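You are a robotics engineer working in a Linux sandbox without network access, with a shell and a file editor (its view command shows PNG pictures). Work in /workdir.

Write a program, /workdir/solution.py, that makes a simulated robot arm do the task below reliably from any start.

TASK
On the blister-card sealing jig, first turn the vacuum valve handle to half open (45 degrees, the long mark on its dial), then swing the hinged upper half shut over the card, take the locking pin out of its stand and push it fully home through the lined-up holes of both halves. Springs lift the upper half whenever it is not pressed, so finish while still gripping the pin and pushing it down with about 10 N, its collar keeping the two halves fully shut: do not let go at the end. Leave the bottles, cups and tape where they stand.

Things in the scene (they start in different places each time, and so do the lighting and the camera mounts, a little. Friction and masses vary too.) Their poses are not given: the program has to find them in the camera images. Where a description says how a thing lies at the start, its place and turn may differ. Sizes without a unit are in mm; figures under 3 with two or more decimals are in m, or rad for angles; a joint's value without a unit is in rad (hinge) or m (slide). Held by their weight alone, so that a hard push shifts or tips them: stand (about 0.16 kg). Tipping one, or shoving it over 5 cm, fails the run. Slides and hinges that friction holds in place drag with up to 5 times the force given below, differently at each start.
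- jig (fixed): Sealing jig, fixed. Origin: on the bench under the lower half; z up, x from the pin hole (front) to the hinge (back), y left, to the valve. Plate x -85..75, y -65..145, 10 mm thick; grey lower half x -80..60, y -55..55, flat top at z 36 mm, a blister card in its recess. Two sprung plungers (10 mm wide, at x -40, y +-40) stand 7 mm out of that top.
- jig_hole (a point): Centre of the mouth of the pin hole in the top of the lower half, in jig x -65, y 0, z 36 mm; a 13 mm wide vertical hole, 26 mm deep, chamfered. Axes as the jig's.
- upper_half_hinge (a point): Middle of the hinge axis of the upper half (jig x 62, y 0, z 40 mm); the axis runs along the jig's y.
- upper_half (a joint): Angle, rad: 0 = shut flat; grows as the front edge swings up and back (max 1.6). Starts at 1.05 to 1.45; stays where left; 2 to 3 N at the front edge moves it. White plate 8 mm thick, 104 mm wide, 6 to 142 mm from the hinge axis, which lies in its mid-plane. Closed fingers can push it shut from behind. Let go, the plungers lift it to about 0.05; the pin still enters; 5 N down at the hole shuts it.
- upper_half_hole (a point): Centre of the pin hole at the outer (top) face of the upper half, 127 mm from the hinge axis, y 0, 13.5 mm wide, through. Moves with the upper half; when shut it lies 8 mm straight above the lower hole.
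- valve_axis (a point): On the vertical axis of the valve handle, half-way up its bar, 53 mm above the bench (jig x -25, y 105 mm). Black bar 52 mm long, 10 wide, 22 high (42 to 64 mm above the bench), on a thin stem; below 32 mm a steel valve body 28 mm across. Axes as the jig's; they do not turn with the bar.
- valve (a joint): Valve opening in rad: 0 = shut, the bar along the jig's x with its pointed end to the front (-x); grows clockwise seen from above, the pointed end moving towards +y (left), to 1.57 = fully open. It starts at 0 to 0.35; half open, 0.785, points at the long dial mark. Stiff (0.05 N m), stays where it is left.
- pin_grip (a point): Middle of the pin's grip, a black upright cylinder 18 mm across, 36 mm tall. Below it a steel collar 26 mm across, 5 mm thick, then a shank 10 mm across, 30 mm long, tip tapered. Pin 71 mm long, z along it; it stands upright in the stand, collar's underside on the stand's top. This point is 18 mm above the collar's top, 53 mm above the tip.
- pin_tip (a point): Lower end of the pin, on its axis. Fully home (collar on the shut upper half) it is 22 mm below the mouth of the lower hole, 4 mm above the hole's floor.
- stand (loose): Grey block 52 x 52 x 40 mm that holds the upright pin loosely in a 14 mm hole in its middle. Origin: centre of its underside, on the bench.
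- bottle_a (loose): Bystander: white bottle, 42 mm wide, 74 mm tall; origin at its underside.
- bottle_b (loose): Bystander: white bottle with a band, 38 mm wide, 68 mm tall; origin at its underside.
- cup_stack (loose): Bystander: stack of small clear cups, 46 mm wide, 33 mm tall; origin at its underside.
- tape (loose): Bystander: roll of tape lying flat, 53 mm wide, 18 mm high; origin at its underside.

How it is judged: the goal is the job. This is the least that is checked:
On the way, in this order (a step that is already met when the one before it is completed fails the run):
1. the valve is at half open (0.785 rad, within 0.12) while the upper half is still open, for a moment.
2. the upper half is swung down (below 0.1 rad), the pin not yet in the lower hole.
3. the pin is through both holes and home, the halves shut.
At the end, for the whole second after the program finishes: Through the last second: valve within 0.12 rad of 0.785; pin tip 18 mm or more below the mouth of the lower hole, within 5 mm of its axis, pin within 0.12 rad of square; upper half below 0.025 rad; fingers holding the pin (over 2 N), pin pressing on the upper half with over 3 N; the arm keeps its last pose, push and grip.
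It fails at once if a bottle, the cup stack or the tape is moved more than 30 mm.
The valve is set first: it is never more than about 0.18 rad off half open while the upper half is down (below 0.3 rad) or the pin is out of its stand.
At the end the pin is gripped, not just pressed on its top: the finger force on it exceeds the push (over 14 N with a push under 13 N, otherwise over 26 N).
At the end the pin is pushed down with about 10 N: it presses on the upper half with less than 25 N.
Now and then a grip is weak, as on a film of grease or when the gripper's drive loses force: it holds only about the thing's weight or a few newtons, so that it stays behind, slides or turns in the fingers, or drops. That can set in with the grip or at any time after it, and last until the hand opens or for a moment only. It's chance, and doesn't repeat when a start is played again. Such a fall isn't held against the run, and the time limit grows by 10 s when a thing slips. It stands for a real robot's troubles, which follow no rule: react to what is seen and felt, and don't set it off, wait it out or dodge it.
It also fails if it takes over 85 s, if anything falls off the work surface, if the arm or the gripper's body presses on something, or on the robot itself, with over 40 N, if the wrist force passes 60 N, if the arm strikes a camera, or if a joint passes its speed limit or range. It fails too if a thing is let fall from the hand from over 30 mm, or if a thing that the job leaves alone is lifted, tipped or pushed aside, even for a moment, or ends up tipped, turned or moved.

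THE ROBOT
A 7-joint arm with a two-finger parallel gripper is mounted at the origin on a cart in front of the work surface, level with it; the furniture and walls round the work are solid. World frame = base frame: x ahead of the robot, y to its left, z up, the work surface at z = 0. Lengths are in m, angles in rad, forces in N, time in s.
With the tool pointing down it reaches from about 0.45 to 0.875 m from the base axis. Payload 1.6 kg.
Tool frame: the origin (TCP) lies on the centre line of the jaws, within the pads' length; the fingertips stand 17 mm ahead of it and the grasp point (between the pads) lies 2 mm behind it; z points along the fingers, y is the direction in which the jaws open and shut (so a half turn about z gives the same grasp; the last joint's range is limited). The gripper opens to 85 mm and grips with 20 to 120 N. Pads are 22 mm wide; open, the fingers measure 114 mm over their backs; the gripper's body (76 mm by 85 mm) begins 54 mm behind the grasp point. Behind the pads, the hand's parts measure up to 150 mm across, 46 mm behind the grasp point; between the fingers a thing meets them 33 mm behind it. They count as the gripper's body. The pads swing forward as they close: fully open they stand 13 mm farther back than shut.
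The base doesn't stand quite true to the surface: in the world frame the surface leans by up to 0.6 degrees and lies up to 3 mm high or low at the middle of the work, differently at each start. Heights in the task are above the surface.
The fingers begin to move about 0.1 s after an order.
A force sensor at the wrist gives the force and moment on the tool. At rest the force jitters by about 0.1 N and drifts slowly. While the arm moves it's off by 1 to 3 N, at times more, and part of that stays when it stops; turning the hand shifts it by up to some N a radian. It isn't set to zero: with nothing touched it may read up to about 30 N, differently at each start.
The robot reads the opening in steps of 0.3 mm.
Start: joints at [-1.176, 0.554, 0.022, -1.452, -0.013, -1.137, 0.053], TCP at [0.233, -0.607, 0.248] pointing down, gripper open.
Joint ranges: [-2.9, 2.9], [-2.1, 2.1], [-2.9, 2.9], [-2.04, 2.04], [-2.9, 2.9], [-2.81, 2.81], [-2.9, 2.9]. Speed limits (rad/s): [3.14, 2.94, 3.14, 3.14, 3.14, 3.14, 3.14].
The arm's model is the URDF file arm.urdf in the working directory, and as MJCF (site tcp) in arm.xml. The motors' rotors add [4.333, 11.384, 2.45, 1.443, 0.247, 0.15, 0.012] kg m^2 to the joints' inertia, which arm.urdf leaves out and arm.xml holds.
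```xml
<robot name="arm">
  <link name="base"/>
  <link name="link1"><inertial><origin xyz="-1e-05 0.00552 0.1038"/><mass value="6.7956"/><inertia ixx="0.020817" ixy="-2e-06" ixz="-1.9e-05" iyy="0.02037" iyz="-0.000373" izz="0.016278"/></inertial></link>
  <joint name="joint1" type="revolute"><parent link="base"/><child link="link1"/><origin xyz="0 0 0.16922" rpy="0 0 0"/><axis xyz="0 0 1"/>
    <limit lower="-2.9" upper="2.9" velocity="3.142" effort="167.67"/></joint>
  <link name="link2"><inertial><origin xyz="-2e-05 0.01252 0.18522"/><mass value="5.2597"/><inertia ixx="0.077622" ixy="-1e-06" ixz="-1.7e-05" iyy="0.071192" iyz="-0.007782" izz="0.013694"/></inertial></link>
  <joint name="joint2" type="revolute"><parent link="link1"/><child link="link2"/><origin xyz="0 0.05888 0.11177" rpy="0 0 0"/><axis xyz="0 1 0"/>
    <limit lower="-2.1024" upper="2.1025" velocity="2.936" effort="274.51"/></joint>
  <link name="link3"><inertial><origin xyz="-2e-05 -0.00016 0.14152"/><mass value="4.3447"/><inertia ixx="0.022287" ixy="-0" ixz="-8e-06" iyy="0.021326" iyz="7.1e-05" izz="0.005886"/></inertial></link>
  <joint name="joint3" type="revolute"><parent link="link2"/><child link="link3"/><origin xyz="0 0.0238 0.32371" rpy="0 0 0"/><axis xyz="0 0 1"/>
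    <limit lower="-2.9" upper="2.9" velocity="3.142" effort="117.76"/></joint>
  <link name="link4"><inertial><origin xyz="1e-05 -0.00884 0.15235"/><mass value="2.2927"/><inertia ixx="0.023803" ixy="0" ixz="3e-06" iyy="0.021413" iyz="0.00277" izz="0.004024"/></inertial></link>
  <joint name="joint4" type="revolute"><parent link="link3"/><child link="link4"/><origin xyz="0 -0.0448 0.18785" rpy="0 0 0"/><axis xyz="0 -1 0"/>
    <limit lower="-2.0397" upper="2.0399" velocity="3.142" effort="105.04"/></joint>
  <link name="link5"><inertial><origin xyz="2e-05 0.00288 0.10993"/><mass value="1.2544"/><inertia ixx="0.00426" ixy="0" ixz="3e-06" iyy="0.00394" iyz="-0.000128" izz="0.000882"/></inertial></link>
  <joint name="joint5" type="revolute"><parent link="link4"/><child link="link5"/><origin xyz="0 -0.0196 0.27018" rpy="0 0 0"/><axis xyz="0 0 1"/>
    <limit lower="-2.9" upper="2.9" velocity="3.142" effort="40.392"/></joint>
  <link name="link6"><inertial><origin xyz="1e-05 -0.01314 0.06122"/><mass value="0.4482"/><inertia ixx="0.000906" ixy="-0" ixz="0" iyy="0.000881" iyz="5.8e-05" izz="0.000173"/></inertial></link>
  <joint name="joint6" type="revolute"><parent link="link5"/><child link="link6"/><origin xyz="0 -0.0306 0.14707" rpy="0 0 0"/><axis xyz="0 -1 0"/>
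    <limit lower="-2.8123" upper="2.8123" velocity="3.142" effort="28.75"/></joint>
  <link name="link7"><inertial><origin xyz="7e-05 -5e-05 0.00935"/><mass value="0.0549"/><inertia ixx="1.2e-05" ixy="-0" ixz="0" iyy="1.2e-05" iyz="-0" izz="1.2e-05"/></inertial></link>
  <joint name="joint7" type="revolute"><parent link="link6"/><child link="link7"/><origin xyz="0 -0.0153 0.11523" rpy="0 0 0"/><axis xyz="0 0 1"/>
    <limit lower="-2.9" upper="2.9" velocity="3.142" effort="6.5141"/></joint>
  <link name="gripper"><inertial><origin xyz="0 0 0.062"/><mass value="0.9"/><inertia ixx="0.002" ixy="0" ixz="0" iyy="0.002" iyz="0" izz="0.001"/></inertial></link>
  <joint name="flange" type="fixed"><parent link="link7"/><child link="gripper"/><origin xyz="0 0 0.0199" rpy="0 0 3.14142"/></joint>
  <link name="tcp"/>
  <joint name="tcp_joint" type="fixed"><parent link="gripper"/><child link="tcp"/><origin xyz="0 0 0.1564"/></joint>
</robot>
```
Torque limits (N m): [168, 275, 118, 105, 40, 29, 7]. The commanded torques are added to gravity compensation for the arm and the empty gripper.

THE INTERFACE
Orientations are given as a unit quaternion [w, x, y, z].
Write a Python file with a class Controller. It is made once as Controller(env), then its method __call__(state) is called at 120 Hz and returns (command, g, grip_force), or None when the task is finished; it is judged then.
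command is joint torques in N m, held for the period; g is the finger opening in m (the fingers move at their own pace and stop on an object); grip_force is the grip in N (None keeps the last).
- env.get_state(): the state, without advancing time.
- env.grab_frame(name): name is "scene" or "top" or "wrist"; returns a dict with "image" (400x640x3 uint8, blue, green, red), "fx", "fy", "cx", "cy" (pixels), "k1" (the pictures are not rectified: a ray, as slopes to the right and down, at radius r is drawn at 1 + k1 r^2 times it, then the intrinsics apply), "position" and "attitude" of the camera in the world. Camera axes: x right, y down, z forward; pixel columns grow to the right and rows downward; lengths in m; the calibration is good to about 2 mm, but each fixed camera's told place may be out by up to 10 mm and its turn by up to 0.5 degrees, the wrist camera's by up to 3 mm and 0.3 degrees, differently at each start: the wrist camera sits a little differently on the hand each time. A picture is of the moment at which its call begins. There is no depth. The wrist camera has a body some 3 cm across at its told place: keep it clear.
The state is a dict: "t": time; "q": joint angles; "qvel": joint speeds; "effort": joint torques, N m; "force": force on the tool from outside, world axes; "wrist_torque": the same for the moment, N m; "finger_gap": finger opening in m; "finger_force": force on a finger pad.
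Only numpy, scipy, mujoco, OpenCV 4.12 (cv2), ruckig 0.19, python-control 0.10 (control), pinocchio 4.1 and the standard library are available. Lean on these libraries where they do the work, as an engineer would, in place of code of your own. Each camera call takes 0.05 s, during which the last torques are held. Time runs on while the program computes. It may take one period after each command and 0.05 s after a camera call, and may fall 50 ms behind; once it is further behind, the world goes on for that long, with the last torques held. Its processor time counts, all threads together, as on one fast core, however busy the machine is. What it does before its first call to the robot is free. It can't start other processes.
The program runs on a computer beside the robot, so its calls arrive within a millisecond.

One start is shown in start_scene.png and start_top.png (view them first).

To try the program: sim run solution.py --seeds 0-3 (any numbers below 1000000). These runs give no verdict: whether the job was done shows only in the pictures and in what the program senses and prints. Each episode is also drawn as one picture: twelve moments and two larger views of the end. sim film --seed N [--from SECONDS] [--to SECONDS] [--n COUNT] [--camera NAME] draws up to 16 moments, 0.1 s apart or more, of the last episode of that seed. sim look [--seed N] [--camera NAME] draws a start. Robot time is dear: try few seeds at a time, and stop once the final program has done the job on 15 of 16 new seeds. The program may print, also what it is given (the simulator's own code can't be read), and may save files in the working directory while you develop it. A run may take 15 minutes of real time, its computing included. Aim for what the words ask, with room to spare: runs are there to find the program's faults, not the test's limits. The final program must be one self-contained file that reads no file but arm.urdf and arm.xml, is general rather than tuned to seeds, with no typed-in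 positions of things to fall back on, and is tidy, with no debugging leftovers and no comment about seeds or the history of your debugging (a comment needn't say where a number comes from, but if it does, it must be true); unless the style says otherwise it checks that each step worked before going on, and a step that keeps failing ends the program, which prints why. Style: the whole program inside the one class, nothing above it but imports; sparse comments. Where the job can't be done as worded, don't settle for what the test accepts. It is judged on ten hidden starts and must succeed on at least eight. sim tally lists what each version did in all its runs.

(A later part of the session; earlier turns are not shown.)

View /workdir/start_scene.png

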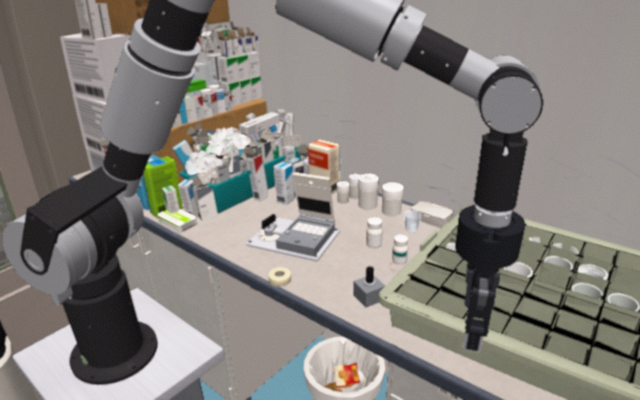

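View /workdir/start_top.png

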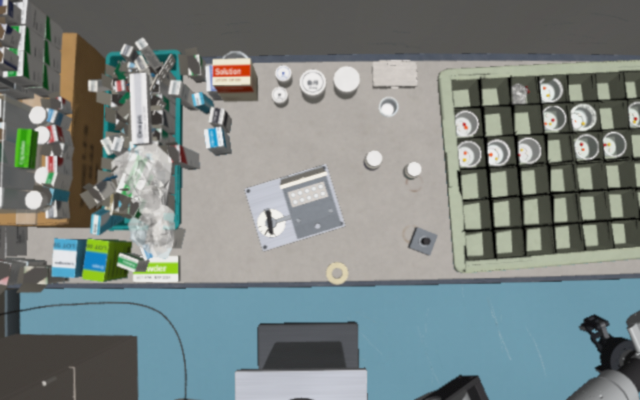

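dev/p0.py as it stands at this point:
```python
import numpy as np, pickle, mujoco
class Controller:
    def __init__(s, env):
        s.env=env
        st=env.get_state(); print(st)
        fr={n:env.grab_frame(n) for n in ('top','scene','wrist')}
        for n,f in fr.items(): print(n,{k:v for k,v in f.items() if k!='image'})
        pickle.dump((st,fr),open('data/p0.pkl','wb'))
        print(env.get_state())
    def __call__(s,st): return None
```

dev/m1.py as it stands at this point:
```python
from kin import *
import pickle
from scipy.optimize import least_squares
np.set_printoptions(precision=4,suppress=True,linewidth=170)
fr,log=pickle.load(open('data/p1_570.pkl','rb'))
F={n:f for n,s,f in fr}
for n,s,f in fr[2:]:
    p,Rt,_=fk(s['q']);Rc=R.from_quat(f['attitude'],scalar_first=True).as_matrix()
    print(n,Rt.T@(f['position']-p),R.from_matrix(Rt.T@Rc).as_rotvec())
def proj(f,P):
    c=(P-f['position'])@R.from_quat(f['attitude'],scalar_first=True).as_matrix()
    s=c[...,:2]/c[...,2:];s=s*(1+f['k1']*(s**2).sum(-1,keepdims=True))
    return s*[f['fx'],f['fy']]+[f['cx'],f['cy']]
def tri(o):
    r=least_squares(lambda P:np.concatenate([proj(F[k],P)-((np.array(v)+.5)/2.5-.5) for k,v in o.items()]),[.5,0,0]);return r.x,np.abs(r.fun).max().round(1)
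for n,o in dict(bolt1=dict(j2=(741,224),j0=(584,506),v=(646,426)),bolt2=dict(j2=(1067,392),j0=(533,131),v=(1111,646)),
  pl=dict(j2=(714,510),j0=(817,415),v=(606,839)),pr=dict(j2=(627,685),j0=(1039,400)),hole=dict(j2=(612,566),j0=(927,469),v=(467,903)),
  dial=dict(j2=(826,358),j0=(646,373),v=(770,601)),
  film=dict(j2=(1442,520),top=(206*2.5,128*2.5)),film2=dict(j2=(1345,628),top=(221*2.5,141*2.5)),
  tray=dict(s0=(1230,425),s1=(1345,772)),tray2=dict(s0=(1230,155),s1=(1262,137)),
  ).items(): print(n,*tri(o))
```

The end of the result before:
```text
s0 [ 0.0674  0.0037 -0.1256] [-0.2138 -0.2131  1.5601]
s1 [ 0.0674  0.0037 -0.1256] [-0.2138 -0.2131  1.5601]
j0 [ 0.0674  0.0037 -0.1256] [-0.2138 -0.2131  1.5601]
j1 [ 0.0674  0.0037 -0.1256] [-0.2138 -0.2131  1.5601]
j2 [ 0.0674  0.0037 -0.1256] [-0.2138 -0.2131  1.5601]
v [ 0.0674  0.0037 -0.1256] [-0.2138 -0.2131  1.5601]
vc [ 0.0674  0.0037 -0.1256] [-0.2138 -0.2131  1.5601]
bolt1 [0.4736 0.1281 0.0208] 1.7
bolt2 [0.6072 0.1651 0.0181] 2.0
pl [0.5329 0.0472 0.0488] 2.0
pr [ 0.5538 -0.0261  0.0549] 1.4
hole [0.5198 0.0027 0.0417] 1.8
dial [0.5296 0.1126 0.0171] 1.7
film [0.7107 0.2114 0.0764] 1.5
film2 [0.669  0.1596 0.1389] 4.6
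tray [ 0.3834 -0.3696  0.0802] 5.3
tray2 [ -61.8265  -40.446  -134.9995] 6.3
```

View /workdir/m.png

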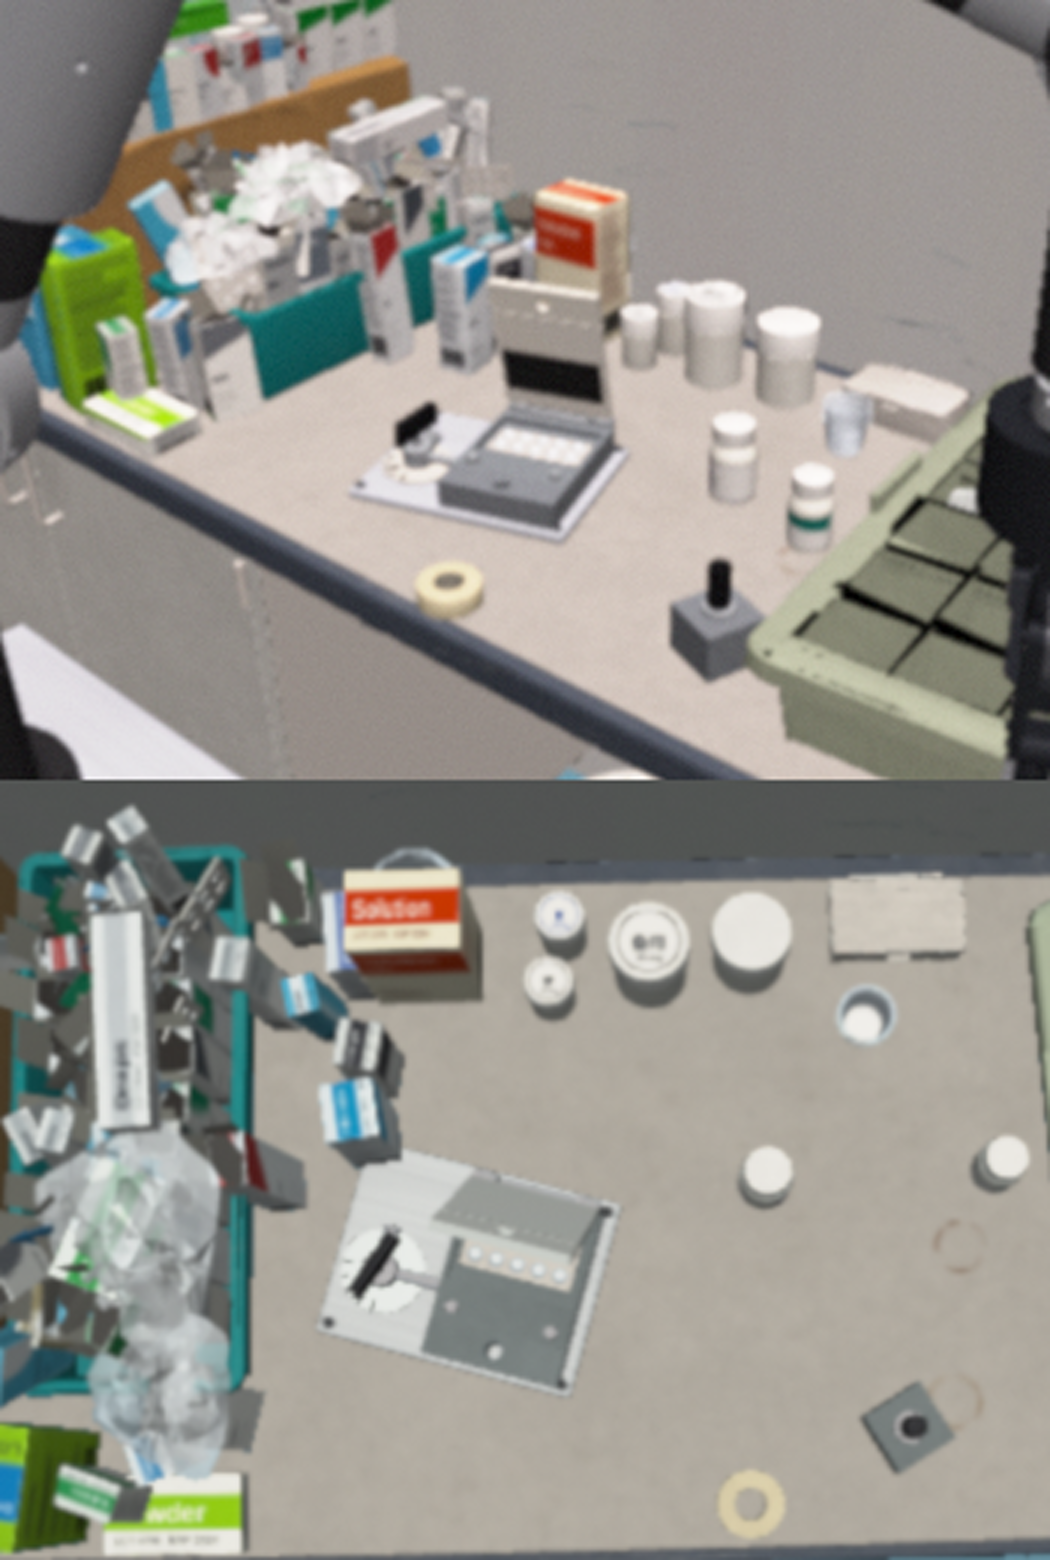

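```bash
cd /workdir; cat > solution.py <<'E'
import itertools

import cv2
import mujoco
import numpy as np
from scipy.optimize import least_squares
from scipy.spatial.transform import Rotation


class Controller:
    """Sets the valve, shuts the upper half (the lid) and pushes the locking pin home.

    The job is a generator that yields once a control period. A hand pose is (x, y, z, heading,
    lean, swivel): the wrist camera lies towards the heading, the hand leans that way about the
    jaws' axis, and the swivel is joint 3. Shapes are given in mm, everything else in SI units.
    """

    DT = 1 / 120
    BANDWIDTH = np.array([30, 30, 30, 30, 40, 40, 55.0])
    FRICTION = np.array([2.5, 2.5, 1.4, 1.2, 0.5, 0.25, 0.1])
    JOINT_SPEED = np.array([1.3, 1.3, 1.5, 1.5, 1.8, 1.8, 2.3])
    LAST_JOINT_LIMIT = 2.83
    ELBOW_LIMIT = 2.0
    SWIVEL = -0.7
    LEAN = 0.35  # leaning outwards reaches nearer to the base than pointing down does
    CLEAR = 0.25
    OPEN = 0.085
    HALF_OPEN = np.pi / 4
    PUSH = 10.0
    TRIES = 4
    DARK, BRIGHT, HIDES = 1, -1, 0

    def __init__(self, env):
        self.env = env
        self.model = mujoco.MjModel.from_xml_path("arm.xml")
        self.model.opt.gravity[:] = 0
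        self.data = mujoco.MjData(self.model)
        self.finger_mask = np.zeros((400, 640), np.uint8)
        self.finger_mask[245:, :215] = self.finger_mask[245:, 400:] = self.finger_mask[350:] = 1
        self.mount = np.zeros(6)
        self.jig = self.stand = None
        self.jig_views = []
        self.gap, self.grip = self.OPEN, 60.0
        self.state = env.get_state()
        self.force = self.state["force"].copy()
        self.q = self.state["q"].copy()
        self.target, self.rate, self.integral = self.q.copy(), np.zeros(7), np.zeros(7)
        self.resting = False
        position, turn, _ = self.kinematics(self.q)
        self.pose = np.r_[position, np.arctan2(turn[1, 0], turn[0, 0]), 0, self.q[2]]
        self.job = self.run()

    def __call__(self, state):
        self.state = state
        self.force += 0.35 * (state["force"] - self.force)
        try:
            next(self.job)
        except StopIteration:
            return None
        except RuntimeError as reason:
            print(f"Stopped at {state['t']:.1f} s: {reason}")
            return None
        return self.torque(), self.gap, self.grip

    # The job

    def run(self):
        yield from self.find_things()
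        yield from self.survey_jig()
        yield from self.set_valve()
        yield from self.shut_lid()
        yield from self.lock()

    def find_things(self):
        view = yield from self.photograph("top")
        x, y, yaw = self.match(view, self.jig_picture, np.arange(-0.7, 0.71, 0.07), 0.03, "jig")
        self.jig = np.array([x, y, 0, yaw, 0, 0, 0.17, 1.25])
        x, y, yaw = self.match(view, self.stand_picture, np.arange(0, 1.5, 0.2), 0.05, "pin stand")
        self.stand = np.array([x, y, 0, yaw, 0, 0])

    def survey_jig(self):
        for turn, lean in ((-1.2, self.LEAN), (0.1, 0), (1.5, 0)):
            middle = self.on_jig(-30, 45, 30)
            view = yield from self.look(middle, self.jig[3] + turn, lean, 0.22)
            if not self.jig_views:
                self.jig = self.search(view, self.jig_parts, self.jig)
            self.jig_views.append(view)
            self.measure_jig()

    def set_valve(self):
        for attempt in range(self.TRIES + 1):
            if attempt and abs(self.jig[6] - self.HALF_OPEN) < 0.04:
                self.gap = self.OPEN
                yield from self.rise(self.CLEAR)
                return
            if attempt == self.TRIES:
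                raise RuntimeError(f"the valve stays at {self.jig[6]:.2f} rad")
            if not attempt:
                branch, swivel = self.valve_posture()
                yield from self.move(self.valve_pose(self.jig[6], 250, branch, swivel))
                self.gap = 0.055
                yield from self.move(self.valve_pose(self.jig[6], 135, branch, swivel))
                self.gap = self.OPEN
                yield from self.wait(0.3)
                self.jig_views.append((yield from self.photograph()))
                self.measure_jig()
            self.gap = 0.036
            yield from self.wait(0.4)
            yield from self.move(self.valve_pose(self.jig[6], 62, branch, swivel), 0.12, 15)
            zero = yield from self.tare()
            yield from self.close(zero)
            if 0.007 < self.state["finger_gap"] < 0.03:
                yield from self.turn_to(self.valve_pose(self.HALF_OPEN, 62, branch, swivel)[3], zero)
            yield from self.release(0.036)
            yield from self.move(self.valve_pose(self.HALF_OPEN, 135, branch, swivel), 0.2)
            self.gap = self.OPEN
            yield from self.wait(0.4)
            self.measure_joint((yield from self.photograph()), 6, 0, 1.57)

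    def valve_pose(self, angle, height, branch, swivel):
        # The camera goes on the pointed end's side, away from the open lid.
        return np.r_[self.on_jig(-25, 105, height), self.jig[3] + branch - angle, 0, swivel]

    def valve_posture(self):
        """Picks the way round and the swivel that leave the last joint most room for the turn."""
        options = []
        for branch, swivel in itertools.product((np.pi, -np.pi), np.arange(-1.0, 0.31, 0.1)):
            q = self.solve(self.valve_pose(self.HALF_OPEN, 62, branch, swivel))
            if abs(q[3]) < self.ELBOW_LIMIT - 0.01 and abs(q[6]) < self.LAST_JOINT_LIMIT - 0.03:
                short = max(0, abs(q[6] + self.jig[6] - self.HALF_OPEN) - self.LAST_JOINT_LIMIT)
                options.append((short + 0.1 * abs(swivel) + 0.35 * (branch < 0), branch, swivel))
        if not options:
            raise RuntimeError("the valve is out of reach")
        return min(options)[1:]

    def shut_lid(self):
        for _ in range(self.TRIES):
            self.gap = 0.0
            start = self.jig[7] + 0.13
            above = self.lid_pose(start)
            above[2] = max(above[2] + 0.03, self.pose[2])
            yield from self.move(above)
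            yield from self.move(self.lid_pose(start), 0.2, 15)
            yield from self.tare()
            yield from self.follow(lambda s: self.lid_pose(start + s * (0.025 - start)), 0.09, 30)
            yield from self.wait(0.2)
            yield from self.rise(0.11)
            self.gap = self.OPEN
            view = yield from self.look(self.on_jig(-45, 10, 44), self.jig[3], self.LEAN, 0.11)
            self.measure_joint(view, 7, 0, 1.5)
            if self.jig[7] < 0.085:
                return
            yield from self.rise(self.CLEAR)
        raise RuntimeError(f"the upper half stays at {self.jig[7]:.2f} rad")

    def lid_pose(self, angle):
        """The pose in which an edge of the shut fingertips lies on the lid's back."""
        along = np.array([-np.cos(angle), 0, np.sin(angle)])
        back = np.array([np.sin(angle), 0, np.cos(angle)])
        tip = [62, -22, 40] + 120 * along + (4 + 11 * abs(np.sin(angle - self.LEAN))) * back
        tcp = tip + 17 * np.array([np.sin(self.LEAN), 0, np.cos(self.LEAN)])
        return np.r_[self.on_jig(*tcp), self.jig[3], self.LEAN, self.SWIVEL]

    def lock(self):
        yield from self.rise(0.17)
        heading = np.arctan2(self.stand[1], self.stand[0])
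        views = []
        for turn, lean, distance in ((0.6, 0.1, 0.15), (0, self.LEAN, 0.085)):
            views.append((yield from self.look(self.stand[:3] + [0, 0, 0.05], heading + turn, lean, distance)))
            if len(views) == 1:
                self.stand = self.search(views[0], self.stand_parts, self.stand)
            self.stand, _ = self.fit(views, self.stand_parts, self.stand, [0.02, 0.02, 0.004, 0.3, 0.002, 0.002])
        pin = self.stand[:3] + [*self.stand[4:6], 0]
        self.gap = 0.04
        yield from self.move(np.r_[pin + [0, 0, 0.115], heading, self.LEAN, self.SWIVEL])
        yield from self.wait(0.2)
        yield from self.move(np.r_[pin + [0, 0, 0.069], heading, self.LEAN, self.SWIVEL], 0.1, 10)
        zero = yield from self.tare()
        yield from self.close(zero)
        yield from self.rise(0.14, 0.15)
        yield from self.photograph()
        hole = self.on_jig(-65, 0, 0)
        heading = np.arctan2(hole[1], hole[0])
        yield from self.move(np.r_[hole + [0, 0, 0.14], heading, self.LEAN, self.SWIVEL])
        yield from self.move(np.r_[hole + [0, 0, 0.116], heading, self.LEAN, self.SWIVEL], 0.1)
        yield from self.photograph()
        zero = yield from self.tare()
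        for _ in range(720):
            yield from self.give_way(zero, self.PUSH)

    # Motion

    def kinematics(self, q):
        self.data.qpos[:] = q
        mujoco.mj_kinematics(self.model, self.data)
        mujoco.mj_comPos(self.model, self.data)
        jacobian = np.zeros((6, 7))
        mujoco.mj_jacSite(self.model, self.data, jacobian[:3], jacobian[3:], 0)
        return self.data.site_xpos[0].copy(), self.data.site_xmat[0].reshape(3, 3).copy(), jacobian

    @staticmethod
    def turn(*vector):
        return cv2.Rodrigues(np.array(vector, float))[0]

    def attitude(self, heading, lean):
        return self.turn(0, 0, heading) @ self.turn(0, lean, 0) * [1, -1, -1]

    def solve(self, pose, guess=None):
        """Inverse kinematics by Newton's method, with joint 3 given."""
        if guess is None:
            bearing, swivel = np.arctan2(pose[1], pose[0]), pose[5]
            guess = [bearing - 0.7 * swivel, 0.7, 0, -1.8, -0.7 * swivel, -0.9, bearing - pose[3] + 0.6 * swivel]
        q, free, attitude = np.array(guess), [0, 1, 3, 4, 5, 6], self.attitude(*pose[3:5])
        q[2] = pose[5]
        for _ in range(25):
            position, turn, jacobian = self.kinematics(q)
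            error = np.r_[pose[:3] - position, Rotation.from_matrix(attitude @ turn.T).as_rotvec()]
            step = np.linalg.solve(jacobian[:, free], error)
            q[free] += step / max(1, abs(step).max() / 0.3)
            if abs(step).max() < 1e-3:
                return q
        return np.full(7, np.nan)

    def torque(self):
        target = self.q.copy()
        target[6] = np.clip(target[6], -self.LAST_JOINT_LIMIT, self.LAST_JOINT_LIMIT)
        rate = (target - self.target) / self.DT
        acceleration = np.clip((rate - self.rate) / self.DT, -12, 12)
        error = self.target - self.state["q"]
        self.target, self.rate = target, rate
        if self.resting:
            return np.zeros(7)
        self.integral = np.clip(self.integral + 5 * error * self.DT, -0.02, 0.02)
        self.data.qpos[:], self.data.qvel[:] = self.state["q"], self.state["qvel"]
        mujoco.mj_forward(self.model, self.data)
        self.data.qacc[:] = (acceleration + self.BANDWIDTH ** 2 * (error + self.integral)
                             + 1.6 * self.BANDWIDTH * (rate - self.state["qvel"]))
        torque = np.zeros(7)
        mujoco.mj_mulM(self.model, self.data, torque, self.data.qacc)
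        return torque + self.data.qfrc_bias + self.FRICTION * np.tanh(rate / 0.02)

    def step(self, pose):
        self.pose, self.q = pose, self.solve(pose, self.q)
        yield

    def wait(self, seconds):
        for _ in range(round(seconds / self.DT)):
            yield

    def follow(self, path, speed, limit):
        """Follows path(0..1) smoothly; returns False if a force over the limit stopped it."""
        poses = np.array([path(s) for s in np.linspace(0, 1, 9)])
        joints = np.array(list(itertools.accumulate(poses, lambda q, pose: self.solve(pose, q), initial=self.q)))
        if not abs(joints[:, 3]).max() < self.ELBOW_LIMIT + 0.02:
            raise RuntimeError("a move is out of the arm's reach")
        length = 8 * np.linalg.norm(np.diff(poses[:, :3], axis=0), axis=1).max()
        turning = 8 * (abs(np.diff(joints, axis=0)) / self.JOINT_SPEED).max()
        count = int(max(1.875 * length / speed, 1.875 * turning, 0.25 + 1.3 * length ** 0.5) / self.DT)
        zero = self.force.copy()
        for s in np.arange(1, count + 1) / count:
            if np.linalg.norm(self.force - zero) > limit:
                return False
            yield from self.step(path(s ** 3 * (10 - 15 * s + 6 * s * s)))
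        return True

    def attempt_move(self, goal, speed, limit):
        start = self.pose.copy()
        return (yield from self.follow(lambda s: start + s * (goal - start), speed, limit))

    def move(self, goal, speed=0.5, limit=25):
        if not (yield from self.attempt_move(goal, speed, limit)):
            raise RuntimeError("the hand met something in its way")

    def rise(self, height, speed=0.4):
        yield from self.move(np.r_[self.pose[:2], height, self.pose[3:]], speed, 40)

    def tare(self):
        yield from self.wait(0.25)
        return self.force.copy()

    def give_way(self, zero, push=None, spin=0.0):
        """One period of yielding to sideways forces, and of pushing down if a push is given."""
        force = self.force - zero
        velocity = np.zeros(6)
        velocity[:2] = 0.001 * (force[:2] - np.clip(force[:2], -1.5, 1.5))
        velocity[2] = 0 if push is None else 0.001 * (force[2] - push)
        velocity[:3] = np.clip(velocity[:3], -0.015, 0.015)
        velocity[3] = spin
        yield from self.step(self.pose + velocity * self.DT)

    def turn_to(self, heading, zero):
        yield from self.step(self.pose + [0, 0, 0, self.q[6] - self.target[6], 0, 0])
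        for spin in np.diff((heading - self.pose[3]) * (1 - np.cos(np.linspace(0, np.pi, 150))) / 2):
            yield from self.give_way(zero, spin=spin / self.DT)
        yield from self.wait(0.3)

    def close(self, zero):
        self.gap = 0.0
        for _ in range(round(0.7 / self.DT)):
            yield from self.give_way(zero)

    def release(self, gap):
        self.gap = gap
        yield from self.wait(0.4)

    # Pictures

    def look(self, point, heading, lean, distance):
        position = point - self.attitude(heading, lean) @ [0.05 - 0.15 * distance, 0, distance]
        yield from self.move(np.r_[position, heading, lean, self.SWIVEL])
        return (yield from self.photograph())

    def photograph(self, camera="wrist"):
        """Takes a picture with the arm at rest, so that it stays put while the picture is used."""
        yield from self.wait(0.15)
        self.resting = True
        yield from self.wait(2 * self.DT)
        self.resting = False
        view = self.env.grab_frame(camera)
        view["on_wrist"] = camera == "wrist"
        view["turn"] = Rotation.from_quat(view["attitude"], scalar_first=True).as_matrix()
        view["grey"] = cv2.cvtColor(view["image"], cv2.COLOR_BGR2GRAY).astype(np.float32)
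        return view

    def project(self, view, points, mount=None):
        local = (points - view["position"]) @ view["turn"]
        if view["on_wrist"]:
            mount = self.mount if mount is None else mount
            local = (local - mount[:3]) @ self.turn(*mount[3:])
        slope = local[..., :2] / local[..., 2:]
        slope = slope * (1 + view["k1"] * (slope ** 2).sum(-1, keepdims=True))
        return slope * [view["fx"], view["fy"]] + [view["cx"], view["cy"]]

    @staticmethod
    def sample(image, pixels):
        return cv2.remap(image, pixels.astype(np.float32), None, cv2.INTER_LINEAR, borderMode=cv2.BORDER_REPLICATE)

    @staticmethod
    def jig_picture(yaw):
        u, v = np.mgrid[-100:100:2, -80:160:2]
        x, y = u * np.cos(yaw) + v * np.sin(yaw), v * np.cos(yaw) - u * np.sin(yaw)
        shades = [((abs(x + 25) < 26) & (abs(y - 105) < 6), 0.1), (np.hypot(x + 25, y - 105) < 34, 0.95),
                  ((abs(x - 20) < 20) & (abs(y) < 45), 0.75), ((abs(x + 10) < 70) & (abs(y) < 55), 0.45),
                  ((abs(x + 5) < 80) & (abs(y - 40) < 105), 0.75)]
        return np.select(*zip(*shades), 0.6), (50, 40)

    @staticmethod
    def stand_picture(yaw):
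        u, v = np.mgrid[-40:41:2, -40:41:2]
        x, y = u * np.cos(yaw) + v * np.sin(yaw), v * np.cos(yaw) - u * np.sin(yaw)
        return np.select([np.hypot(x, y) < 10, np.maximum(abs(x), abs(y)) < 26], [0.12, 0.42], 0.6), (20, 20)

    def match(self, view, picture, yaws, height, name):
        """Finds a thing's place and turn in a plan view, 2 mm a pixel, of the bench in reach."""
        x, y = np.mgrid[0.3:0.9:0.002, -0.45:0.45:0.002]
        plan = self.sample(view["grey"], self.project(view, np.dstack([x, y, np.full_like(x, height)])))
        found = []
        for yaw in yaws:
            template, (row, column) = picture(yaw)
            template = cv2.GaussianBlur(template.astype(np.float32), (0, 0), 1.3)
            _, score, _, (j, i) = cv2.minMaxLoc(cv2.matchTemplate(plan, template, cv2.TM_CCOEFF_NORMED))
            found.append((score, x[i + row, 0], y[0, j + column], yaw))
        if max(found)[0] < 0.45:
            raise RuntimeError(f"the {name} is not to be seen")
        return max(found)[1:]

    # Models: lists of (corners of a convex part, its shade), those that hide others first

    @staticmethod
    def box(x, y, z):
        return np.array(list(itertools.product(x, y, z)), float)

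    @staticmethod
    def rod(x, y, radius, *heights):
        angle = np.linspace(0, 2 * np.pi, 20, endpoint=False)
        return np.vstack([np.c_[x + radius * np.cos(angle), y + radius * np.sin(angle), np.full(20, z)] for z in heights])

    def place(self, jig, points):
        return jig[:3] + 0.001 * np.asarray(points) @ (self.turn(*jig[4:6], 0) @ self.turn(0, 0, jig[3])).T

    def on_jig(self, *point):
        return self.place(self.jig, point)

    def jig_parts(self, jig):
        """jig: x, y, z, yaw, two tilts, the valve's angle, the lid's angle."""
        lid = self.box((-142, -6), (-52, 52), (-4, 4)) @ self.turn(0, jig[7], 0).T + [62, 0, 40]
        bar = self.box((-26, 26), (-5, 5), (42, 64)) @ self.turn(0, 0, -jig[6]).T + [-25, 105, 0]
        parts = [(lid, self.HIDES), (bar, self.DARK),
                 (self.rod(-40, 40, 5, 43), self.BRIGHT), (self.rod(-40, -40, 5, 43), self.BRIGHT),
                 (self.box((-30, -20), (55, 105), (16, 26)), self.HIDES),
                 (self.box((-80, 60), (-55, 55), (10, 36)), self.DARK),
                 (self.rod(-25, 105, 14, 10, 32), self.HIDES), (self.rod(-25, 105, 34, 11), self.BRIGHT),
                 (self.rod(-77, 137, 5, 10, 12), self.DARK), (self.rod(67, 137, 5, 10, 12), self.DARK)]
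        return [(self.place(jig, corners), shade) for corners, shade in parts]

    def stand_parts(self, stand):
        """stand: x, y, z, yaw, and the pin's offset from its middle."""
        pin = stand[:3] + [*stand[4:6], 0]
        block = self.box((-26, 26), (-26, 26), (0, 40)) @ self.turn(0, 0, stand[3]).T
        return [(pin + 0.001 * self.rod(0, 0, 9, 45, 81), self.DARK), (stand[:3] + 0.001 * block, self.DARK)]

    def outline(self, view, parts):
        """Visible points on the parts' outlines, as weights of all corners, and their dark-to-bright normals."""
        hidden = self.finger_mask * np.uint8(view["on_wrist"])
        total, first = sum(len(corners) for corners, _ in parts), 0
        weights, normals = [np.zeros((0, total))], [np.zeros((0, 2))]
        for corners, shade in parts:
            pixels = self.project(view, corners)
            hull = cv2.convexHull(pixels.astype(np.float32), returnPoints=False).ravel()
            if shade != self.HIDES:
                sides = pixels[np.roll(hull, -1)] - pixels[hull]
                lengths = np.linalg.norm(sides, axis=1)
                ends = np.cumsum(lengths)
                along = np.arange(1.5, ends[-1], 3)
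                side = np.searchsorted(ends, along)
                back = (ends[side] - along) / lengths[side]
                weight = np.zeros((len(side), total))
                weight[np.arange(len(side)), first + hull[side]] = back
                weight[np.arange(len(side)), first + np.roll(hull, -1)[side]] = 1 - back
                u, v = (weight[:, first:first + len(corners)] @ pixels).T
                seen = (abs(u - 320) < 312) & (abs(v - 200) < 192)
                seen[seen] = hidden[v[seen].astype(int), u[seen].astype(int)] == 0
                weights.append(weight[seen])
                normals.append((shade * sides[side, ::-1] * [1, -1] / lengths[side, None])[seen])
            polygon = pixels[hull].round().astype(np.int32)
            cv2.fillConvexPoly(hidden, polygon, 1)
            cv2.polylines(hidden, [polygon], True, 1, 4)
            first += len(corners)
        return np.vstack(weights), np.vstack(normals)

    @staticmethod
    def corners(parts):
        return np.vstack([corners for corners, _ in parts])

    def contrast(self, image, pixels, normals, reach):
        """How much brighter the image gets across edges, levelling off at +-1."""
        ahead, behind = self.sample(image, pixels + reach * normals), self.sample(image, pixels - reach * normals)
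        return np.tanh(4 * (ahead - behind) / (ahead + behind + 20))

    def search(self, view, model, values):
        """Shifts and turns a model over the bench to where its outline suits the picture best."""
        image = cv2.GaussianBlur(view["grey"], (0, 0), 1.2)
        shifts = np.c_[np.mgrid[-0.03:0.031:0.002, -0.03:0.031:0.002].reshape(2, -1).T, np.zeros(31 * 31)]
        found = []
        for yaw in np.linspace(-0.1, 0.1, 5):
            trial = values + yaw * np.eye(len(values))[3]
            parts = model(trial)
            weights, normals = self.outline(view, parts)
            pixels = self.project(view, weights[::2] @ self.corners(parts) + shifts[:, None])
            scores = self.contrast(image, pixels, normals[::2], 2).mean(axis=1)
            trial[:3] += shifts[scores.argmax()]
            found.append((scores.max(), trial))
        return max(found, key=lambda item: item[0])[1]

    def edges(self, view, parts, reach):
        """Looks along the outline's normals for the nearest strong edges in the picture."""
        weights, normals = self.outline(view, parts)
        if not len(weights):
            raise RuntimeError("a thing that was looked for is out of the picture")
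        offsets = np.arange(-reach, reach + 0.1, 0.25)
        pixels = self.project(view, weights @ self.corners(parts))[:, None] + offsets[:, None] * normals[:, None]
        image = cv2.GaussianBlur(view["grey"], (0, 0), 0.6)
        rise = self.sample(image, pixels + normals[:, None]) - self.sample(image, pixels - normals[:, None])
        best = rise.argmax(axis=1)
        rows = np.arange(len(best))
        good = (rise[rows, best] > 8) & (best > 0) & (best < len(offsets) - 1)
        return weights[good], normals[good], pixels[rows, best][good], good.mean()

    def fit(self, views, model, values, spread, calibrate=False):
        """Fits a model, and on request the camera's mount, to edges; also returns the share of edges found."""
        count = len(values)
        prior = np.r_[values, np.zeros(6) if calibrate else self.mount]
        spread = np.r_[spread, np.repeat([0.002, 0.004], 3) * calibrate]
        free = np.flatnonzero(spread)
        scale = np.diag(spread)[:, free]
        shift = (np.r_[values, self.mount] - prior)[free] / spread[free]

        def misfit(shift):
            trial = prior + scale @ shift
            corners = self.corners(model(trial[:count]))
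            pixels = np.concatenate([((self.project(view, weights @ corners, trial[count:]) - targets) * normals).sum(1)
                                     for view, (weights, normals, targets, _) in zip(views, edges)])
            return np.r_[np.sign(pixels) * np.sqrt(np.log1p((4 * pixels / reach) ** 2)) * reach / 4, shift]

        for reach in (8, 4, 2.5):
            edges = [self.edges(view, model(values), reach) for view in views]
            shift = least_squares(misfit, shift, method="lm", ftol=1e-3, xtol=1e-3).x
            values, self.mount = np.split(prior + scale @ shift, [count])
        return values, min(share for *_, share in edges)

    def measure_jig(self):
        self.jig[2], self.jig[4:6] = 0, 0
        for index, low, high in ((7, 1.0, 1.5), (6, 0, 0.4)):
            self.scan_joint(self.jig_views, index, low, high)
        spread = [0.02, 0.02, 0.002, 0.1, 0.006, 0.006, 0.1, 0]
        self.jig, share = self.fit(self.jig_views, self.jig_parts, self.jig, spread, calibrate=True)
        if share < 0.4:
            raise RuntimeError("the jig does not look as expected")

    def moving_part(self, jig, index):
        (lid, _), bar = self.jig_parts(jig)[:2]
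        return [(lid, self.BRIGHT)] if index == 7 else [(lid, self.HIDES), bar]

    def scan_joint(self, views, index, low, high):
        angles, scores = np.arange(low, high, 0.015), []
        for angle in angles:
            self.jig[index] = angle
            parts, contrasts = self.moving_part(self.jig, index), []
            for view in views:
                weights, normals = self.outline(view, parts)
                if len(weights):
                    pixels = self.project(view, weights @ self.corners(parts))
                    contrasts.extend(abs(self.contrast(view["grey"], pixels[None], normals, 1.5)[0]))
            scores.append(np.sum(contrasts) / (len(contrasts) + 30))
        self.jig[index] = angles[np.argmax(scores)]

    def measure_joint(self, view, index, low, high):
        self.scan_joint([view], index, low, high)
        spread = 0.1 * np.eye(8)[index]
        self.jig, _ = self.fit([view], lambda jig: self.moving_part(jig, index), self.jig, spread)
E
cat > dev/off.py <<'E'
import sys,pickle,time,numpy as np,cv2
sys.path.insert(0,'.')
from solution import *
np.set_printoptions(precision=4,suppress=True,linewidth=170)
class Env:
    def get_state(s): return pickle.load(open('data/p0.pkl','rb'))[0]
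def mk(): return Controller(Env())
def V(f,w=True):
    f=dict(f);f['on_wrist']=w;f['turn']=Rotation.from_quat(f['attitude'],scalar_first=True).as_matrix();f['grey']=cv2.cvtColor(f['image'],6).astype(np.float32);return f
def draw(c,v,parts,k=2):
    im=cv2.resize(v['image'],None,fx=k,fy=k,interpolation=cv2.INTER_CUBIC)
    w,n=c.outline(v,parts)
    for p,nn in zip(c.project(v,w@c.corners(parts)),n):
        cv2.circle(im,tuple((((p+.5)*k-.5)*8).astype(int)),8,(0,0,255),-1,cv2.LINE_AA,3)
    return im
def grid(ims,n=2):
    ims=ims+[ims[0]*0]*(-len(ims)%n)
    return np.vstack([np.hstack(ims[i:i+n]) for i in range(0,len(ims),n)])
if __name__=='__main__':
    fr,log=pickle.load(open('data/p1_570.pkl','rb'));F={n:V(f,n not in('top','scene')) for n,s,f in fr}
    c=mk();t=time.time()
    x,y,yaw=c.match(F['top'],c.jig_picture,np.arange(-.7,.71,.07),.03,'j');c.jig=np.array([x,y,0,yaw,0,0,.17,1.25]);print(c.jig,time.time()-t)
    c.jig=c.search(F['j1'],c.jig_parts,c.jig);print(c.jig,time.time()-t)
    for n in ('j1','j0','j2','v'):
        c.jig_views.append(F[n]);c.measure_jig();print(c.jig,c.mount,time.time()-t)
    x,y,yaw=c.match(F['top'],c.stand_picture,np.arange(0,1.5,.2),.05,'j');s=np.array([x,y,0,yaw,0,0]);print(s)
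    s=c.search(F['s0'],c.stand_parts,s);print(s)
    for vs in ([F['s0']],[F['s0'],F['s1']]):
        s,sh=c.fit(vs,c.stand_parts,s,[.02,.02,.004,.3,.002,.002]);print(s,sh)
    P=c.jig_parts(c.jig);P[0]=(P[0][0],1)
    cv2.imwrite('m.png',grid([draw(c,v,P)[:600,250:1150] for v in c.jig_views]+[draw(c,F[n],c.stand_parts(s))[:600,250:1150] for n in('s0','s1')]))
E
OMP_NUM_THREADS=1 python dev/off.py
```

View /workdir/m.png

```text
[0.572 0.03  0.    0.21  0.    0.    0.17  1.25 ] 0.12469625473022461
[0.58  0.016 0.    0.26  0.    0.    0.17  1.25 ] 0.2800779342651367
[ 0.5808  0.0166  0.0001  0.2726 -0.0009 -0.0007  0.0676  1.18  ] [-0.     -0.      0.0001  0.0004 -0.0004 -0.0001] 0.5140402317047119
[ 0.5832  0.0185 -0.0002  0.2714  0.0002  0.0023  0.0644  1.18  ] [ 0.0015 -0.0011 -0.0005  0.0032  0.0022  0.0003] 0.8617990016937256
[ 0.5831  0.0183 -0.0002  0.2658 -0.0031  0.0059  0.062   1.225 ] [ 0.001  -0.0013 -0.0006  0.0032  0.0032  0.0054] 1.2396044731140137
[ 0.5834  0.0182  0.0001  0.2674 -0.009   0.0044  0.0602  1.225 ] [ 0.0018 -0.0034 -0.0009 -0.003   0.0013  0.0038] 1.5893495082855225
[ 0.496 -0.266  0.     1.4    0.     0.   ]
[ 0.504 -0.284  0.     1.45   0.     0.   ]
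[ 0.5035 -0.2841 -0.0005  1.4638  0.0008  0.0002] 1.0
[ 0.5038 -0.284  -0.0002  1.4622  0.0016 -0.0003] 0.975609756097561
```

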